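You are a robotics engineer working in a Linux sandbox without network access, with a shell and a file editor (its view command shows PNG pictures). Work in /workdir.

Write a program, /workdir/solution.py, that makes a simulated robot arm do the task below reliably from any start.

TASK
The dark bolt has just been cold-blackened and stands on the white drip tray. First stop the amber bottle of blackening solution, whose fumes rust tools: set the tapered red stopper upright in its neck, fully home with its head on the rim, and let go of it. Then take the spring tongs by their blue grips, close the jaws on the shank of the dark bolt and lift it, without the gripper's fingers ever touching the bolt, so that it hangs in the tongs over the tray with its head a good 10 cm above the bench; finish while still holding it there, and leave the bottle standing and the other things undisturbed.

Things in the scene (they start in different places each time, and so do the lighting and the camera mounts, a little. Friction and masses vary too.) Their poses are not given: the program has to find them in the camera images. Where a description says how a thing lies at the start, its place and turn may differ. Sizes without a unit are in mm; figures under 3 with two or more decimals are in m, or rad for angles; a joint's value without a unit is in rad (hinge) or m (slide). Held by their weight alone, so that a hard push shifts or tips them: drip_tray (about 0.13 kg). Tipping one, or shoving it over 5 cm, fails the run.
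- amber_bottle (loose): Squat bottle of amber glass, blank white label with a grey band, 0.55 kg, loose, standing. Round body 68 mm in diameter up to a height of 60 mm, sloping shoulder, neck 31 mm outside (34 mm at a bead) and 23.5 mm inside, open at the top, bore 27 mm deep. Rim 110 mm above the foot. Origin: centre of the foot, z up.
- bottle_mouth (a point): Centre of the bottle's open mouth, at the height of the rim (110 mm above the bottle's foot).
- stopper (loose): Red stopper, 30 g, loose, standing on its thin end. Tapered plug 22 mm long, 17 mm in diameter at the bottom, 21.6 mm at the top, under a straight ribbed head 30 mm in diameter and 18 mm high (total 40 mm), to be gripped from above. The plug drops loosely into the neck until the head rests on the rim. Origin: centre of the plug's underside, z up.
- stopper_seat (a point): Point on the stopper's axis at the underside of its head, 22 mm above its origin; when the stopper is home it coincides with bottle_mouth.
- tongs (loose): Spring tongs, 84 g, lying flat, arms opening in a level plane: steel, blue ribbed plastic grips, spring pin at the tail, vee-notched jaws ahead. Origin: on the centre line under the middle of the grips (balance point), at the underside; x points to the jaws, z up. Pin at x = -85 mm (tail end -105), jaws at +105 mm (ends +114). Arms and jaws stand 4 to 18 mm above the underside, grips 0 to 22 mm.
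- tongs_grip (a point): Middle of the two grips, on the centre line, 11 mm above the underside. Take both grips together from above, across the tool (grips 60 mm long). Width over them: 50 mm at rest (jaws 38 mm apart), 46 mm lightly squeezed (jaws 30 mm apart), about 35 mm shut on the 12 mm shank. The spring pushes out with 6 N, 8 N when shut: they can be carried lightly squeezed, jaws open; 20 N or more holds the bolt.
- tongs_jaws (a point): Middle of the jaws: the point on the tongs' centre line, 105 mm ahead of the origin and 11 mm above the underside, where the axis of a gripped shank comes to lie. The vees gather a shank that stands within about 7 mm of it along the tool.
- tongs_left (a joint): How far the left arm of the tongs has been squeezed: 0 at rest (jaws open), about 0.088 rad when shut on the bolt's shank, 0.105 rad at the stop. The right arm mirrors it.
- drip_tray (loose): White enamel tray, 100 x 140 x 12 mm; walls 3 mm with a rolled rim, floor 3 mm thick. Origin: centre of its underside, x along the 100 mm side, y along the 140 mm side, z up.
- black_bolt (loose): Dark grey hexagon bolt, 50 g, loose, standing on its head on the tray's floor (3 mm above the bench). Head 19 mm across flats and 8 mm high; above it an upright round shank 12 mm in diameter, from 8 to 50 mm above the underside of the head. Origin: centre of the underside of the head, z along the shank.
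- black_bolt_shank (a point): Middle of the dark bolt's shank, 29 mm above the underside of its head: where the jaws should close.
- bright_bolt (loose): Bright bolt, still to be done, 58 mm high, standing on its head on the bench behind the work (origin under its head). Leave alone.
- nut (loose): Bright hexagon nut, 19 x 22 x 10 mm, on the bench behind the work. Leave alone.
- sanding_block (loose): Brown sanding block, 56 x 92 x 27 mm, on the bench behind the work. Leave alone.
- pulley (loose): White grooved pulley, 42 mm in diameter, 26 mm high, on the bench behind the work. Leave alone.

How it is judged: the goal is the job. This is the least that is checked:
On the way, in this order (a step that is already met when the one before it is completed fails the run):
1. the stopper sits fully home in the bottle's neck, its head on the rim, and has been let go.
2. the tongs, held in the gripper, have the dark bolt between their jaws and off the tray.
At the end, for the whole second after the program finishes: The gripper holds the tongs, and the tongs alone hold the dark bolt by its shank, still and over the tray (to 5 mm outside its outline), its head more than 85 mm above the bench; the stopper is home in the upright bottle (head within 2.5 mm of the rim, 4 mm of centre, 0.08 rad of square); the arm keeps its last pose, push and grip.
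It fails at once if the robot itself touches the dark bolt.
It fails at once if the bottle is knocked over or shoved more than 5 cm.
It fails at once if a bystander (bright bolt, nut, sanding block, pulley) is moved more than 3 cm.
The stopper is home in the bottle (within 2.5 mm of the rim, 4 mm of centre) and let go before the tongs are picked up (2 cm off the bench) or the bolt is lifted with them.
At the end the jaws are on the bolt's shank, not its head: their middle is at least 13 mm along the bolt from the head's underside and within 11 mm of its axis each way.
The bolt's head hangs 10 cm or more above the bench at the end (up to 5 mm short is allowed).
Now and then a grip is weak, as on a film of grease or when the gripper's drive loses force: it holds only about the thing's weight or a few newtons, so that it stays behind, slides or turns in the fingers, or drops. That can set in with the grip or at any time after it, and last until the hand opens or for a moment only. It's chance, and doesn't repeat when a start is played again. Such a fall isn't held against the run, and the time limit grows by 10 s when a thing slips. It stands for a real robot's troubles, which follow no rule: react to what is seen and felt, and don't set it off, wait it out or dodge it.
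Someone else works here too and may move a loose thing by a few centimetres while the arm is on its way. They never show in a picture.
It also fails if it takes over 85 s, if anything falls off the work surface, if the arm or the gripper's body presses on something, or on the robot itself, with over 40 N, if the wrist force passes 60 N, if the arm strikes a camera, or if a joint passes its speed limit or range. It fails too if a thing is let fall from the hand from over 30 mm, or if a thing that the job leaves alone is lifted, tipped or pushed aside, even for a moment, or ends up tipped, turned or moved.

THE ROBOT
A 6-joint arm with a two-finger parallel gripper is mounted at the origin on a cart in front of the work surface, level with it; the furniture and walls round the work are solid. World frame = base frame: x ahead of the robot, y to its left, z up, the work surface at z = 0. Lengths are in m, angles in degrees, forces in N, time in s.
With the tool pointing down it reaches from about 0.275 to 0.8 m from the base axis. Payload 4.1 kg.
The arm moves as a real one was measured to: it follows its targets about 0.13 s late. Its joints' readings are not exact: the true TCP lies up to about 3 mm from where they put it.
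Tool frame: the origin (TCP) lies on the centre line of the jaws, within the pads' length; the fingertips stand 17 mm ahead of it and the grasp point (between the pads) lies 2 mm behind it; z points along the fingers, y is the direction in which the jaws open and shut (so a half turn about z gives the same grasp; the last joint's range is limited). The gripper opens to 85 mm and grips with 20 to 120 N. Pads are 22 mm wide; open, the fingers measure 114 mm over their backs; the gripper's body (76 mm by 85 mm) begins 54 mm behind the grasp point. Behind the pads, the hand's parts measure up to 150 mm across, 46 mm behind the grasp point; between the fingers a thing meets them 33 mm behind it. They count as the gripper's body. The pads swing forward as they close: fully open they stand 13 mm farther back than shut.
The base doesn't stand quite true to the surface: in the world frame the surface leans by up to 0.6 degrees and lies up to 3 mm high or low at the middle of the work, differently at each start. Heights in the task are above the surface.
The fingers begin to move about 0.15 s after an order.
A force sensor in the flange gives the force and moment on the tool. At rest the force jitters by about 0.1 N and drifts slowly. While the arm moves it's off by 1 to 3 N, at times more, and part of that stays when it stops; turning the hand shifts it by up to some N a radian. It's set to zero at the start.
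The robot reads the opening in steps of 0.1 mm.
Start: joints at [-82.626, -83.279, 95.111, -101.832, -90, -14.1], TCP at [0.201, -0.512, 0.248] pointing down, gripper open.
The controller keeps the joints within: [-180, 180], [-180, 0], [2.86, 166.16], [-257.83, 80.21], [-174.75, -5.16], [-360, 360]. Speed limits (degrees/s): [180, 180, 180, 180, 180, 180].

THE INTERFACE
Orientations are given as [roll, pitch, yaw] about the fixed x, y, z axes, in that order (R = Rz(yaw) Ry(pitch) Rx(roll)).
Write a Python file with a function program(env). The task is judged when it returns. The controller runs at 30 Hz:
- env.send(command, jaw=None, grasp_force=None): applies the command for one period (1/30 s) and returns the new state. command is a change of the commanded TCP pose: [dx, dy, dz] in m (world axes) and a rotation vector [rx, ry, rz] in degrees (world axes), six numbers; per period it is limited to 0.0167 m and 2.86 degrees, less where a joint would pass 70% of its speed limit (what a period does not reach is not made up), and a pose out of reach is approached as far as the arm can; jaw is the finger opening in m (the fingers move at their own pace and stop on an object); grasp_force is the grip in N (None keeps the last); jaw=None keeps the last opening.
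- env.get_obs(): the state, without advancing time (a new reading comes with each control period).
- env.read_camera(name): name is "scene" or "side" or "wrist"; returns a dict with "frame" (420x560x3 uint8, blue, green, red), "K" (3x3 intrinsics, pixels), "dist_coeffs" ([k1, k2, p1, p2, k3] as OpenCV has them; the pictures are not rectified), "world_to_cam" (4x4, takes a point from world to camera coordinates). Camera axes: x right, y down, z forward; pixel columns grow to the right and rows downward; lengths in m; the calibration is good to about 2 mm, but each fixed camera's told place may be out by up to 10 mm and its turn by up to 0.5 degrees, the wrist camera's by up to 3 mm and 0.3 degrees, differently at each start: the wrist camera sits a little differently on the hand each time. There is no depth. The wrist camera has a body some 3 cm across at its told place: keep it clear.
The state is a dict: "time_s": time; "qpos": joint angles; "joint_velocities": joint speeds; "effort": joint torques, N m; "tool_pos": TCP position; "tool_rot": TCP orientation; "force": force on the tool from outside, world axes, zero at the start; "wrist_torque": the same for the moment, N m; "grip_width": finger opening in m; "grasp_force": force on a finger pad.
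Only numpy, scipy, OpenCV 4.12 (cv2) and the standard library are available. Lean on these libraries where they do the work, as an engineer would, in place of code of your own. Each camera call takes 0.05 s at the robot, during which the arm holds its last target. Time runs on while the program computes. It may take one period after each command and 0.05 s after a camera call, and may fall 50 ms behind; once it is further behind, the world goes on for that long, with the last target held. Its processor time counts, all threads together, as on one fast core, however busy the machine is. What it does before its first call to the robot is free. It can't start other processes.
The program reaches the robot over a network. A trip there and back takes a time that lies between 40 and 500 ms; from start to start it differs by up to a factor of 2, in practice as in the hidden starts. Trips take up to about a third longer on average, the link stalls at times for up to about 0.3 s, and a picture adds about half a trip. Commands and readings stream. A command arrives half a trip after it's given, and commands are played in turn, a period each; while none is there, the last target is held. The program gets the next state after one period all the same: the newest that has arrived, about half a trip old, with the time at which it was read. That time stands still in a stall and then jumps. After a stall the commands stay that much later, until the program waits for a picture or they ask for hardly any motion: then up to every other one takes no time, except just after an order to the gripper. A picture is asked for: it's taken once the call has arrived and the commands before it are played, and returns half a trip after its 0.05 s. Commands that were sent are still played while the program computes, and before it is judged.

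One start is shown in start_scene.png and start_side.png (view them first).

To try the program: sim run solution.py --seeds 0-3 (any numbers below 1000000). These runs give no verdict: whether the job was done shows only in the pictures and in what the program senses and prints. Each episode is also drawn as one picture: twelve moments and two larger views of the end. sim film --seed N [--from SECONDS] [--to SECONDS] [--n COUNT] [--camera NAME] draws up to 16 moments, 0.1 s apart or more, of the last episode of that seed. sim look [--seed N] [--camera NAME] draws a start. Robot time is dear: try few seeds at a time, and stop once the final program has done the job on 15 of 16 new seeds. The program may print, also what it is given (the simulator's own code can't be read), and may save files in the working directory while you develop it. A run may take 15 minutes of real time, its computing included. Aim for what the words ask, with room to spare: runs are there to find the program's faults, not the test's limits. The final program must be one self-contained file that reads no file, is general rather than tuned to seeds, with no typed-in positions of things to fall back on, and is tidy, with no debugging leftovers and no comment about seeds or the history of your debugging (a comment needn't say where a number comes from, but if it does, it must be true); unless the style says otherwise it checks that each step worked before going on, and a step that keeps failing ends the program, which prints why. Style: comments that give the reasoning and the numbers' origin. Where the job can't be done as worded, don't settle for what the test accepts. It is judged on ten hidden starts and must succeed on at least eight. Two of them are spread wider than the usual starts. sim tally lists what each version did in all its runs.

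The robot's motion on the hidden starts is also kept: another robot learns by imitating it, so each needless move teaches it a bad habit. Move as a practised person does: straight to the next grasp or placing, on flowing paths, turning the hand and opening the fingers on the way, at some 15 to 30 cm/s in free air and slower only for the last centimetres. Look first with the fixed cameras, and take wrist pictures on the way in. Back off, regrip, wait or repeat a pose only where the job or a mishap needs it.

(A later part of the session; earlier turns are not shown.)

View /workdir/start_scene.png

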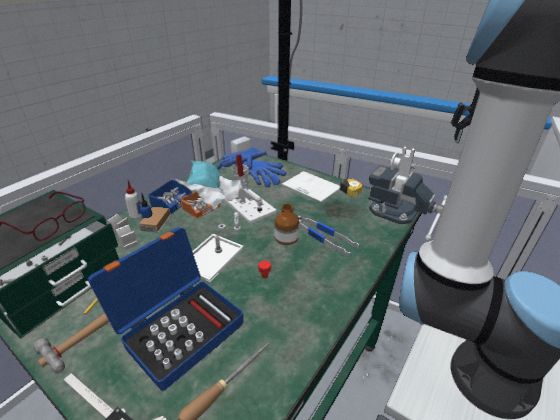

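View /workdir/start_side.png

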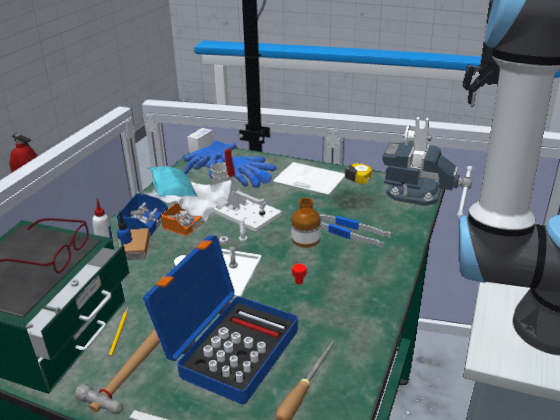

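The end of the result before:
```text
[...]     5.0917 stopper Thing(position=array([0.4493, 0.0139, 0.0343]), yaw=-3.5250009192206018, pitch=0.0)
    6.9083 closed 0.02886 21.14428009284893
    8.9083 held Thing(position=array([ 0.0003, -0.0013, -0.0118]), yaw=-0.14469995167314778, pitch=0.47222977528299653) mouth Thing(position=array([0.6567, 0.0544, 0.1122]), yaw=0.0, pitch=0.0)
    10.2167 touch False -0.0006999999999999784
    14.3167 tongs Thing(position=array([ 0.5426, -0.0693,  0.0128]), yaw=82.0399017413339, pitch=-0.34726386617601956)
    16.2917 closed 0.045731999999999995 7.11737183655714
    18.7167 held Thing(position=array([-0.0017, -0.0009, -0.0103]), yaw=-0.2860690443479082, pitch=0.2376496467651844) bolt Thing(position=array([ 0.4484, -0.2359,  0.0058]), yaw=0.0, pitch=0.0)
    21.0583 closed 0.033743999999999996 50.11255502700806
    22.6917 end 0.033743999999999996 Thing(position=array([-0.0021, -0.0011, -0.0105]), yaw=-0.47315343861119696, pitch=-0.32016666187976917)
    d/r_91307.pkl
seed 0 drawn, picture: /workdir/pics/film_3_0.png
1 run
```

View /workdir/pics/film_3_0.png

```bash
cd /workdir; cat > sh.py <<'E'
import sys,pickle,cv2,numpy as np
np.set_printoptions(suppress=True,precision=2,linewidth=200)
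pics,log=pickle.load(open(sys.argv[1],'rb'))
ims=[c['frame'].copy() for n,c,o in pics[3:]]
for im,(n,c,o) in zip(ims,pics[3:]): cv2.putText(im,'%.1f'%o['time_s'],(5,25),0,.8,(0,255,255),2)
while len(ims)%3: ims.append(ims[0]*0)
cv2.imwrite('m.png',np.vstack([np.hstack(ims[i:i+3]) for i in range(0,len(ims),3)]))
a=list(map(float,sys.argv[2:]))
for t0,t1 in zip(a[::2],a[1::2]):
  for c,j,o in log:
    if t0<o['time_s']<t1: print('%.2f'%o['time_s'],c[:3]*1e3,j,o['tool_pos']*1e3,o['force'],o['wrist_torque'],'%.1f %.1f'%(o['grip_width']*1e3,o['grasp_force']))
E
python3 sh.py d/r_91307.pkl 9.3 11.2 19.6 21.9
```

View /workdir/m.png

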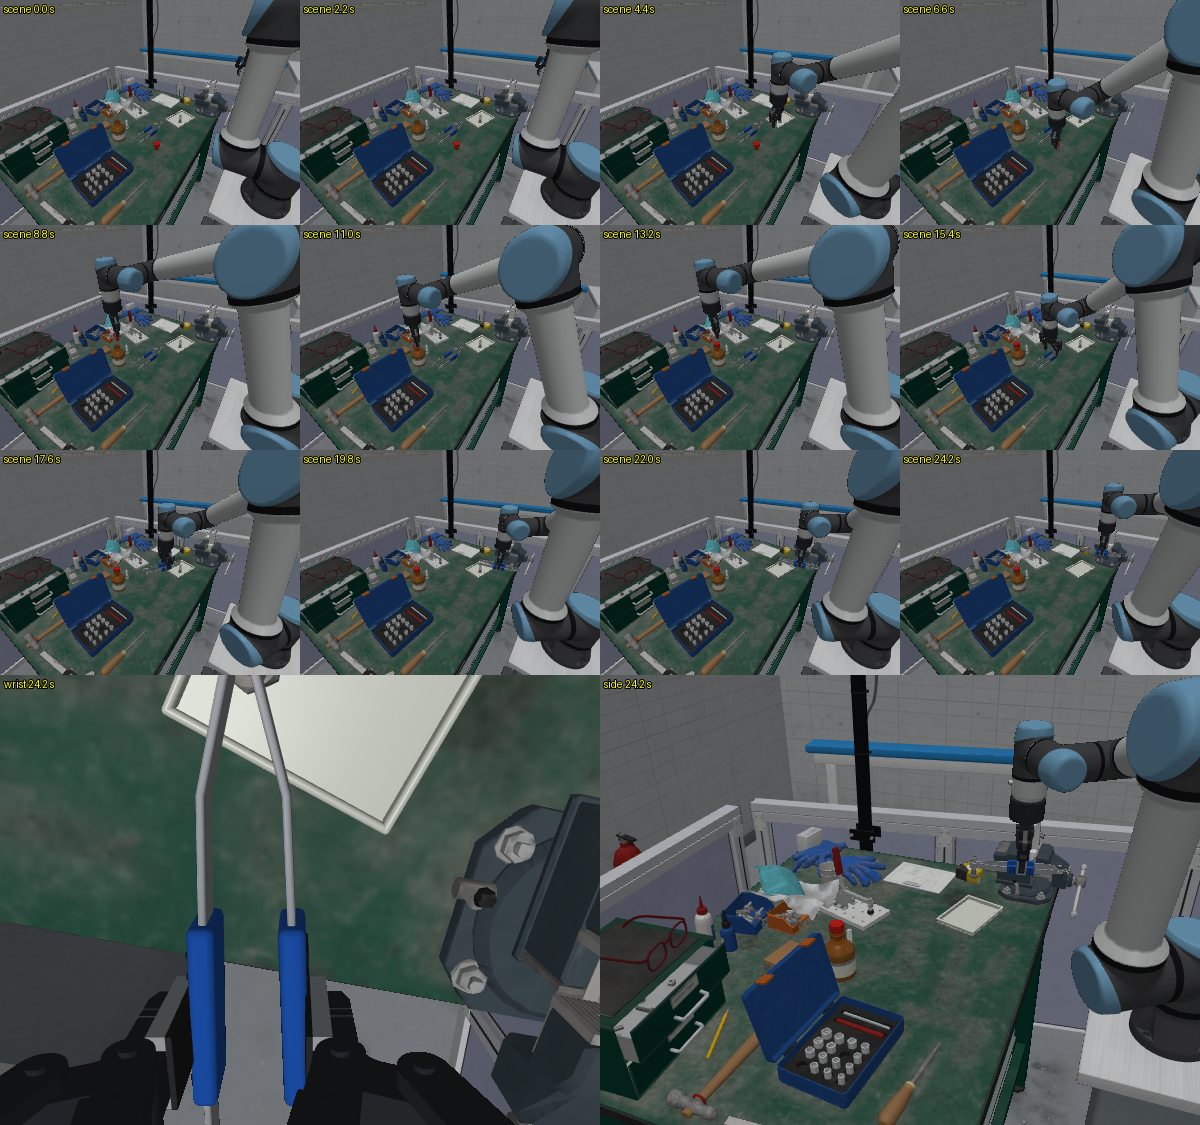

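```text
9.32 [ 1.26 -0.   -4.26] None [644.99  55.   199.24] [-7.58 -8.03 -0.76] [-0.27  0.26  0.11] 28.9 20.9
9.36 [ 1.16 -0.   -4.09] None [644.99  54.99 199.23] [-7.58 -7.67 -0.7 ] [-0.27  0.25  0.12] 28.9 20.9
9.39 [ 0.99 -0.   -3.71] None [645.03  55.   199.17] [-7.97 -7.68 -0.4 ] [-0.27  0.26  0.1 ] 28.9 20.9
9.43 [ 0.77 -0.   -3.22] None [645.11  55.   198.99] [-7.85 -8.03 -0.06] [-0.28  0.28  0.11] 28.9 20.9
9.45 [ 0.55 -0.   -2.73] None [645.21  54.99 198.7 ] [-7.69 -7.94 -0.09] [-0.28  0.28  0.1 ] 28.9 20.9
9.45 [ 0.35 -0.   -2.27] None [645.21  54.99 198.7 ] [-7.69 -7.94 -0.09] [-0.28  0.28  0.1 ] 28.9 20.9
9.52 [ 0.19 -0.   -1.92] None [645.86  54.99 196.92] [-7.59 -8.   -0.33] [-0.28  0.26  0.1 ] 28.9 20.9
9.56 [ 0.08 -0.   -1.67] None [646.58  54.99 194.71] [-6.99 -7.78  0.33] [-0.27  0.27  0.1 ] 28.9 20.9
9.58 [ 0.02 -0.   -1.55] None [647.15  54.99 192.94] [-7.09 -7.78  0.87] [-0.26  0.28  0.1 ] 28.9 20.9
9.62 [ 0.  -0.  -1.5] None [648.3   54.99 189.14] [-5.28 -7.4   1.04] [-0.25  0.25  0.1 ] 28.9 20.9
9.65 [ 0.   0.  -1.5] None [649.04  54.99 186.63] [-6.09 -9.32  0.36] [-0.28  0.21  0.09] 28.9 20.9
9.68 [ 0.   0.  -1.5] None [649.79  54.99 183.57] [-5.83 -8.26 -1.12] [-0.28  0.19  0.09] 28.9 20.9
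9.72 [ 0.   0.  -1.5] None [650.54  54.98 180.59] [-7.06 -7.98 -0.89] [-0.28  0.24  0.1 ] 28.9 20.9
9.75 [ 0.   0.  -1.5] None [651.12  54.98 178.9 ] [-7.3  -8.64  0.28] [-0.28  0.25  0.1 ] 28.9 20.9
9.79 [ 0.   0.  -1.5] None [652.17  54.98 175.59] [-7.51 -7.06  0.29] [-0.26  0.24  0.1 ] 28.9 20.9
9.82 [ 0.   0.  -1.5] None [652.77  54.97 173.37] [-6.1  -7.35 -0.34] [-0.26  0.2   0.09] 28.9 20.9
9.85 [ 0.   0.  -1.5] None [653.45  54.98 170.34] [-6.59 -7.57  0.58] [-0.25  0.21  0.1 ] 28.9 20.9
9.89 [ 0.    0.   -1.48] None [654.14  54.98 166.79] [-8.18 -8.28 -0.33] [-0.28  0.23  0.11] 28.9 20.9
9.93 [ 0.    0.   -1.42] None [654.58  54.98 164.31] [-6.47 -7.52 -0.6 ] [-0.26  0.22  0.11] 28.9 20.9
9.95 [ 0.    0.   -1.31] None [654.83  54.97 162.64] [-6.96 -7.6  -0.74] [-0.28  0.21  0.1 ] 28.9 20.9
9.98 [ 0.    0.   -1.15] None [655.06  54.97 160.62] [-7.6 -7.4 -1.1] [-0.28  0.22  0.11] 28.9 20.9
10.03 [ 0.    0.   -0.94] None [655.24  54.97 158.38] [-7.42 -6.31 -2.06] [-0.25  0.24  0.09] 28.9 20.9
10.06 [ 0.    0.   -0.71] None [655.34  54.98 156.74] [-5.95 -6.16  0.07] [-0.25  0.21  0.09] 28.9 20.9
10.07 [ 0.    0.   -0.49] None [655.36  54.98 155.94] [-6.79 -6.67 -0.34] [-0.24  0.21  0.09] 28.9 20.9
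10.12 [ 0.    0.   -0.29] None [655.42  54.97 154.01] [-5.43 -7.44 -0.71] [-0.24  0.2   0.09] 28.9 20.9
10.16 [ 0.    0.   -0.15] None [655.45  54.98 152.1 ] [-6.72 -6.83 -0.58] [-0.25  0.22  0.1 ] 28.9 20.9
10.19 [ 0.    0.   -0.05] None [655.46  54.98 150.59] [-6.87 -6.88  0.15] [-0.27  0.24  0.11] 28.9 20.9
10.22 [ 0.    0.   -0.01] None [655.47  54.98 149.46] [-7.54 -7.94 -0.55] [-0.28  0.22  0.11] 28.9 20.9
10.25 [ 0.  0. -0.] None [655.47  54.98 147.96] [-7.76 -7.54  0.12] [-0.27  0.23  0.1 ] 28.9 20.9
10.29 [ 0.    0.   -0.01] None [655.48  54.97 146.11] [-6.58 -8.15 -0.04] [-0.26  0.22  0.09] 28.9 20.9
10.32 [ 0.    0.   -0.02] None [655.5   54.97 144.66] [-6.5  -7.51  0.34] [-0.25  0.23  0.1 ] 28.9 20.9
10.36 [ 0.    0.   -0.04] None [655.5   54.97 143.25] [-6.85 -8.71  0.12] [-0.28  0.24  0.11] 28.9 20.9
10.39 [ 0.    0.   -0.07] None [655.46  54.98 141.9 ] [-6.88 -6.98 -1.34] [-0.25  0.24  0.09] 28.9 20.9
10.43 [ 0.   0.  -0.1] None [655.45  54.98 140.7 ] [-6.23 -7.42 -0.15] [-0.25  0.22  0.09] 28.9 20.9
10.44 [ 0.    0.   -0.13] None [655.44  54.98 140.15] [-7.06 -6.55 -0.33] [-0.24  0.24  0.09] 28.9 20.9
10.48 [ 0.    0.   -0.16] None [655.43  54.98 139.02] [-6.27 -7.11 -0.39] [-0.24  0.23  0.1 ] 28.9 20.9
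10.52 [ 0.    0.   -0.18] None [655.43  54.98 138.33] [-6.94 -7.37 -0.58] [-0.24  0.24  0.1 ] 28.9 20.9
10.56 [ 0.    0.   -0.19] None [655.42  54.98 137.72] [-7.06 -7.42 -0.03] [-0.26  0.24  0.1 ] 28.9 20.9
10.58 [ 0.   0.  -0.2] None [655.42  54.98 137.46] [-6.81 -7.69 -0.13] [-0.25  0.24  0.1 ] 28.9 20.9
10.62 [ 0.   0.  -0.2] None [655.44  54.98 137.22] [-6.74 -7.73  0.24] [-0.25  0.23  0.09] 28.9 20.9
10.65 [ 0.   0.  -0.2] None [655.44  54.98 137.12] [-6.4  -7.76  0.34] [-0.25  0.22  0.09] 28.9 20.9
10.69 [ 0.   0.  -0.2] None [655.45  54.97 137.03] [-6.48 -7.63  0.41] [-0.24  0.22  0.1 ] 28.9 20.9
10.72 [ 0.  -0.  -0.2] None [655.46  54.98 136.98] [-6.59 -7.82  0.63] [-0.27  0.23  0.1 ] 28.9 20.9
10.76 [ 0.   0.  -0.2] None [655.46  54.98 136.89] [-7.   -8.07  0.42] [-0.25  0.23  0.1 ] 28.9 20.9
10.79 [ 0.   0.  -0.2] None [655.47  54.98 136.8 ] [-7.13 -7.98  0.27] [-0.27  0.23  0.1 ] 28.9 20.9
10.82 [ 0.   0.  -0.2] None [655.47  54.98 136.7 ] [-6.85 -8.13  0.39] [-0.25  0.24  0.1 ] 28.9 20.9
10.86 [ 0.   0.  -0.2] None [655.48  54.97 136.57] [-6.79 -7.66  0.58] [-0.24  0.23  0.1 ] 28.9 20.9
10.88 [ 0.   0.  -0.2] None [655.47  54.98 136.45] [-6.92 -7.47  0.9 ] [-0.25  0.24  0.1 ] 28.9 20.9
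10.93 [ 0.   0.  -0.2] None [655.47  54.99 136.24] [-6.92 -7.67 -0.28] [-0.26  0.24  0.09] 28.9 20.9
10.95 [ 0.   0.  -0.2] None [655.47  54.98 136.11] [-6.56 -7.57 -0.14] [-0.26  0.22  0.1 ] 28.9 20.9
10.99 [ 0.   0.  -0.2] None [655.48  54.98 135.88] [-6.79 -7.25 -0.53] [-0.26  0.21  0.1 ] 28.9 20.9
11.01 [ 0.   0.  -0.2] None [655.47  54.98 135.77] [-6.55 -7.59 -0.47] [-0.26  0.22  0.09] 28.9 20.9
11.05 [ 0.   0.  -0.2] None [655.47  54.98 135.53] [-6.3  -7.54 -0.31] [-0.25  0.22  0.09] 28.9 20.9
11.09 [ 0.   0.  -0.2] None [655.47  54.98 135.28] [-6.82 -7.73 -0.36] [-0.26  0.23  0.1 ] 28.9 20.9
11.12 [ 0.   0.  -0.2] None [655.47  54.98 135.08] [-7.07 -8.09 -0.57] [-0.28  0.23  0.09] 28.9 20.9
11.14 [ 0.   0.  -0.2] None [655.47  54.98 134.99] [-7.73 -8.09 -0.12] [-0.27  0.24  0.1 ] 28.9 20.9
11.19 [ 0.   0.  -0.2] None [655.55  54.97 134.85] [-8.08 -7.56  3.46] [-0.24  0.44  0.11] 28.9 21.3
19.62 [ 0.    0.   -2.33] None [ 360.27 -255.54   94.15] [-6.92 -2.65 -0.79] [-0.12  0.26  0.06] 45.6 6.0
19.65 [ 0.    0.   -2.33] None [ 357.86 -255.62   92.34] [-7.12 -2.52 -0.11] [-0.1   0.28  0.06] 45.6 6.0
19.68 [ 0.    0.   -2.33] None [ 355.02 -255.73   89.94] [-7.46 -3.17 -1.4 ] [-0.13  0.29  0.05] 45.6 6.0
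19.73 [ 0.    0.   -2.33] None [ 352.15 -255.84   86.94] [-7.78 -3.27 -0.5 ] [-0.11  0.29  0.06] 45.6 6.0
19.76 [ 0.    0.   -2.32] None [ 350.45 -255.9    84.55] [-7.57 -3.98 -0.95] [-0.13  0.29  0.07] 45.6 6.0
19.79 [ 0.    0.   -2.27] None [ 349.22 -255.94   82.12] [-7.86 -3.49 -1.18] [-0.14  0.29  0.06] 45.6 6.0
19.82 [ 0.    0.   -2.14] None [ 348.4  -255.97   79.79] [-7.66 -4.04 -1.54] [-0.12  0.27  0.06] 45.6 6.0
19.84 [ 0.    0.   -1.93] None [ 348.11 -255.99   78.63] [-7.74 -3.73 -1.71] [-0.1   0.27  0.07] 45.6 6.0
19.89 [ 0.    0.   -1.64] None [ 347.56 -256.02   75.13] [-7.62 -3.86 -0.63] [-0.11  0.24  0.06] 45.6 6.0
19.93 [ 0.    0.   -1.31] None [ 347.37 -256.02   72.79] [-7.18 -3.96 -0.06] [-0.12  0.24  0.07] 45.6 6.0
19.95 [ 0.    0.   -0.95] None [ 347.28 -256.02   71.04] [-7.53 -4.53 -0.35] [-0.13  0.25  0.06] 45.6 6.0
19.98 [ 0.    0.   -0.62] None [ 347.2  -256.02   68.7 ] [-6.63 -4.29 -0.37] [-0.12  0.22  0.06] 45.6 6.0
20.02 [ 0.    0.   -0.35] None [ 347.15 -256.02   65.78] [-6.55 -3.59 -0.74] [-0.11  0.2   0.05] 45.6 6.0
20.05 [ 0.    0.   -0.16] None [ 347.12 -256.01   64.03] [-7.18 -3.92 -1.48] [-0.11  0.22  0.05] 45.6 6.0
20.09 [ 0.    0.   -0.05] None [ 347.12 -256.02   61.12] [-6.07 -3.69 -1.14] [-0.1   0.22  0.06] 45.6 6.0
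20.12 [ 0.    0.   -0.01] None [ 347.1 -256.    58.8] [-6.86 -4.09 -0.32] [-0.11  0.23  0.07] 45.6 6.0
20.16 [0. 0. 0.] 0.044485 [ 347.09 -256.     56.54] [-6.43 -4.77 -0.72] [-0.13  0.21  0.06] 45.6 6.0
20.18 [0. 0. 0.] 0.043386 [ 347.08 -255.99   54.9 ] [-6.94 -4.   -0.73] [-0.13  0.22  0.06] 45.6 6.0
20.22 [0. 0. 0.] 0.042287 [ 347.07 -255.97   52.84] [-7.83 -4.21 -0.73] [-0.14  0.24  0.07] 45.6 6.0
20.26 [0. 0. 0.] 0.041188 [ 347.05 -255.95   50.55] [-6.39 -3.61 -1.13] [-0.12  0.22  0.06] 45.6 6.0
20.29 [0. 0. 0.] 0.040089 [ 347.04 -255.94   49.03] [-6.84 -3.62 -0.84] [-0.12  0.23  0.07] 45.6 6.0
20.32 [0. 0. 0.] 0.03899 [ 347.07 -255.98   48.11] [-6.17 -3.67 -0.61] [-0.12  0.21  0.05] 45.6 6.0
20.36 [0. 0. 0.] 0.037891 [ 347.02 -255.93   46.87] [-7.52 -4.1  -1.48] [-0.15  0.23  0.07] 45.6 6.0
20.38 [0. 0. 0.] 0.036792 [ 347.03 -255.92   46.36] [-6.55 -4.17 -1.03] [-0.14  0.22  0.05] 45.6 6.0
20.42 [0. 0. 0.] 0.035693 [ 347.02 -255.92   45.83] [-6.41 -3.8  -0.88] [-0.12  0.2   0.06] 45.6 6.0
20.46 [0. 0. 0.] 0.034594 [ 347.03 -255.92   45.45] [-6.38 -3.7  -1.18] [-0.13  0.2   0.06] 45.6 6.0
20.49 [0. 0. 0.] 0.033495 [ 347.04 -255.93   45.27] [-6.46 -3.82 -1.33] [-0.13  0.21  0.07] 45.6 6.0
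20.52 [0. 0. 0.] 0.032396 [ 347.04 -255.94   45.18] [-5.89 -3.9  -0.81] [-0.12  0.2   0.05] 45.6 6.0
20.56 [0. 0. 0.] 0.031297 [ 347.05 -255.96   45.13] [-5.89 -3.83 -0.94] [-0.13  0.19  0.05] 45.6 6.0
20.59 [0. 0. 0.] 0.030198000000000003 [ 347.06 -255.96   45.1 ] [-5.45 -3.84 -0.95] [-0.12  0.2   0.06] 44.7 6.1
20.62 [0. 0. 0.] 0.029099 [ 347.06 -255.96   45.08] [-6.02 -3.35 -1.14] [-0.13  0.19  0.06] 43.7 6.3
20.65 [0. 0. 0.] 0.028 [ 347.07 -255.96   45.08] [-5.89 -3.54 -0.93] [-0.12  0.2   0.05] 42.6 6.4
20.68 [0. 0. 0.] None [ 347.06 -255.97   45.07] [-5.81 -3.93 -0.8 ] [-0.12  0.2   0.05] 41.6 6.6
20.73 [0. 0. 0.] None [ 347.06 -255.97   45.06] [-6.23 -3.37 -1.04] [-0.12  0.19  0.05] 40.4 7.2
20.75 [0. 0. 0.] None [ 347.07 -255.98   45.07] [-5.78 -3.72 -0.83] [-0.13  0.19  0.05] 39.4 7.6
20.79 [0. 0. 0.] None [ 347.07 -255.96   45.06] [-5.87 -3.89 -1.18] [-0.12  0.19  0.05] 38.2 8.3
20.82 [0. 0. 0.] None [ 347.07 -255.97   45.06] [-6.21 -3.89 -0.84] [-0.09  0.22  0.07] 37.1 8.8
20.85 [0. 0. 0.] None [ 347.06 -255.96   45.05] [-6.25 -4.29 -0.68] [-0.21  0.21 -0.  ] 36.1 9.1
20.88 [0. 0. 0.] None [ 347.07 -255.98   45.06] [-6.64 -4.17 -0.93] [-0.17  0.27  0.09] 35.1 15.4
20.92 [0. 0. 0.] None [ 347.08 -255.97   45.06] [-6.66 -3.34 -0.98] [-0.13  0.18  0.05] 34.3 35.0
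20.95 [0. 0. 0.] None [ 347.09 -256.     45.08] [-6.21 -3.49 -0.47] [-0.15  0.15  0.05] 33.7 50.2
20.99 [0. 0. 0.] None [ 347.1 -256.    45.1] [-6.28 -3.57 -0.63] [-0.12  0.17  0.05] 33.7 50.1
21.02 [0. 0. 0.] None [ 347.1  -256.     45.09] [-6.57 -3.45 -0.34] [-0.13  0.16  0.06] 33.7 50.1
21.06 [0. 0. 0.] None [ 347.1  -256.01   45.1 ] [-6.26 -3.77 -0.46] [-0.12  0.17  0.06] 33.7 50.1
21.08 [0.   0.   0.02] None [ 347.1  -256.01   45.1 ] [-6.34 -3.8  -0.73] [-0.13  0.16  0.06] 33.7 50.1
21.12 [0.  0.  0.1] None [ 347.1  -256.01   45.1 ] [-6.5  -3.24 -0.88] [-0.13  0.16  0.06] 33.7 50.1
21.16 [0.   0.   0.26] None [ 347.1 -256.    45.1] [-6.3  -3.79 -0.76] [-0.13  0.17  0.05] 33.7 50.1
21.19 [0.  0.  0.5] None [ 347.1 -256.    45.1] [-6.03 -3.74 -0.47] [-0.12  0.17  0.05] 33.7 50.1
21.23 [0.   0.   0.84] None [ 347.1 -256.    45.1] [-5.9  -3.89 -0.81] [-0.13  0.15  0.05] 33.7 50.1
21.26 [0.   0.   1.29] None [ 347.09 -256.     45.09] [-6.25 -3.75 -0.64] [-0.13  0.16  0.06] 33.7 50.1
21.29 [0.   0.   1.85] None [ 347.1 -256.    45.1] [-5.92 -3.56 -0.81] [-0.12  0.16  0.06] 33.7 50.1
21.32 [0.   0.   2.51] None [ 347.1 -256.    45.1] [-5.96 -3.83 -0.91] [-0.14  0.16  0.05] 33.7 50.1
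21.36 [0.   0.   3.21] None [ 347.09 -256.     45.09] [-6.17 -3.56 -0.55] [-0.12  0.17  0.05] 33.7 50.1
21.39 [0.   0.   3.91] None [ 347.1  -256.01   45.1 ] [-6.34 -3.71 -0.36] [-0.13  0.16  0.05] 33.7 50.1
21.42 [0.   0.   4.54] None [ 347.09 -256.01   45.1 ] [-6.43 -3.41 -0.64] [-0.12  0.16  0.06] 33.7 50.1
21.46 [0.   0.   5.07] None [ 347.09 -256.01   45.14] [-6.29 -3.14 -1.18] [-0.13  0.14  0.04] 33.7 50.1
21.48 [0.   0.   5.49] None [ 347.08 -255.98   45.2 ] [-6.26 -3.5  -0.93] [-0.13  0.13  0.05] 33.7 50.1
21.52 [0.   0.   5.77] None [ 347.07 -255.96   45.44] [-6.49 -2.84 -1.62] [-0.12  0.18  0.06] 33.7 50.0
21.55 [0.   0.   5.93] None [ 347.04 -255.94   45.69] [-7.04 -2.86 -2.04] [-0.13  0.24  0.06] 33.7 50.0
21.58 [0.   0.   5.99] None [ 347.   -255.9    46.25] [-6.81 -3.26 -2.85] [-0.14  0.28  0.06] 33.7 50.0
21.62 [0. 0. 6.] None [ 346.96 -255.87   47.46] [-6.49 -3.68 -2.87] [-0.14  0.29  0.07] 33.7 50.0
21.66 [0. 0. 6.] None [ 346.94 -255.84   48.94] [-7.08 -2.36 -3.57] [-0.12  0.3   0.06] 33.7 50.0
21.68 [0. 0. 6.] None [ 346.93 -255.83   50.41] [-6.66 -2.85 -3.  ] [-0.15  0.29  0.06] 33.7 50.0
21.73 [0. 0. 6.] None [ 346.92 -255.81   53.6 ] [-6.76 -3.36 -2.25] [-0.14  0.29  0.07] 33.7 50.0
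21.74 [0. 0. 6.] None [ 346.92 -255.82   55.15] [-6.45 -2.65 -2.91] [-0.1   0.28  0.05] 33.7 50.0
21.79 [0. 0. 6.] None [ 346.94 -255.85   60.73] [-6.99 -2.11 -2.16] [-0.13  0.3   0.06] 33.7 50.0
21.82 [0. 0. 6.] None [ 346.97 -255.88   65.16] [-5.59 -3.76 -3.08] [-0.14  0.3   0.06] 33.7 50.0
21.86 [0.   0.   5.97] None [ 347.01 -255.93   70.07] [-6.15 -4.76 -1.76] [-0.16  0.31  0.05] 33.7 50.0
21.89 [0.   0.   5.84] None [ 347.04 -255.97   75.35] [-6.5  -4.8  -3.07] [-0.15  0.28  0.06] 33.7 50.0
```

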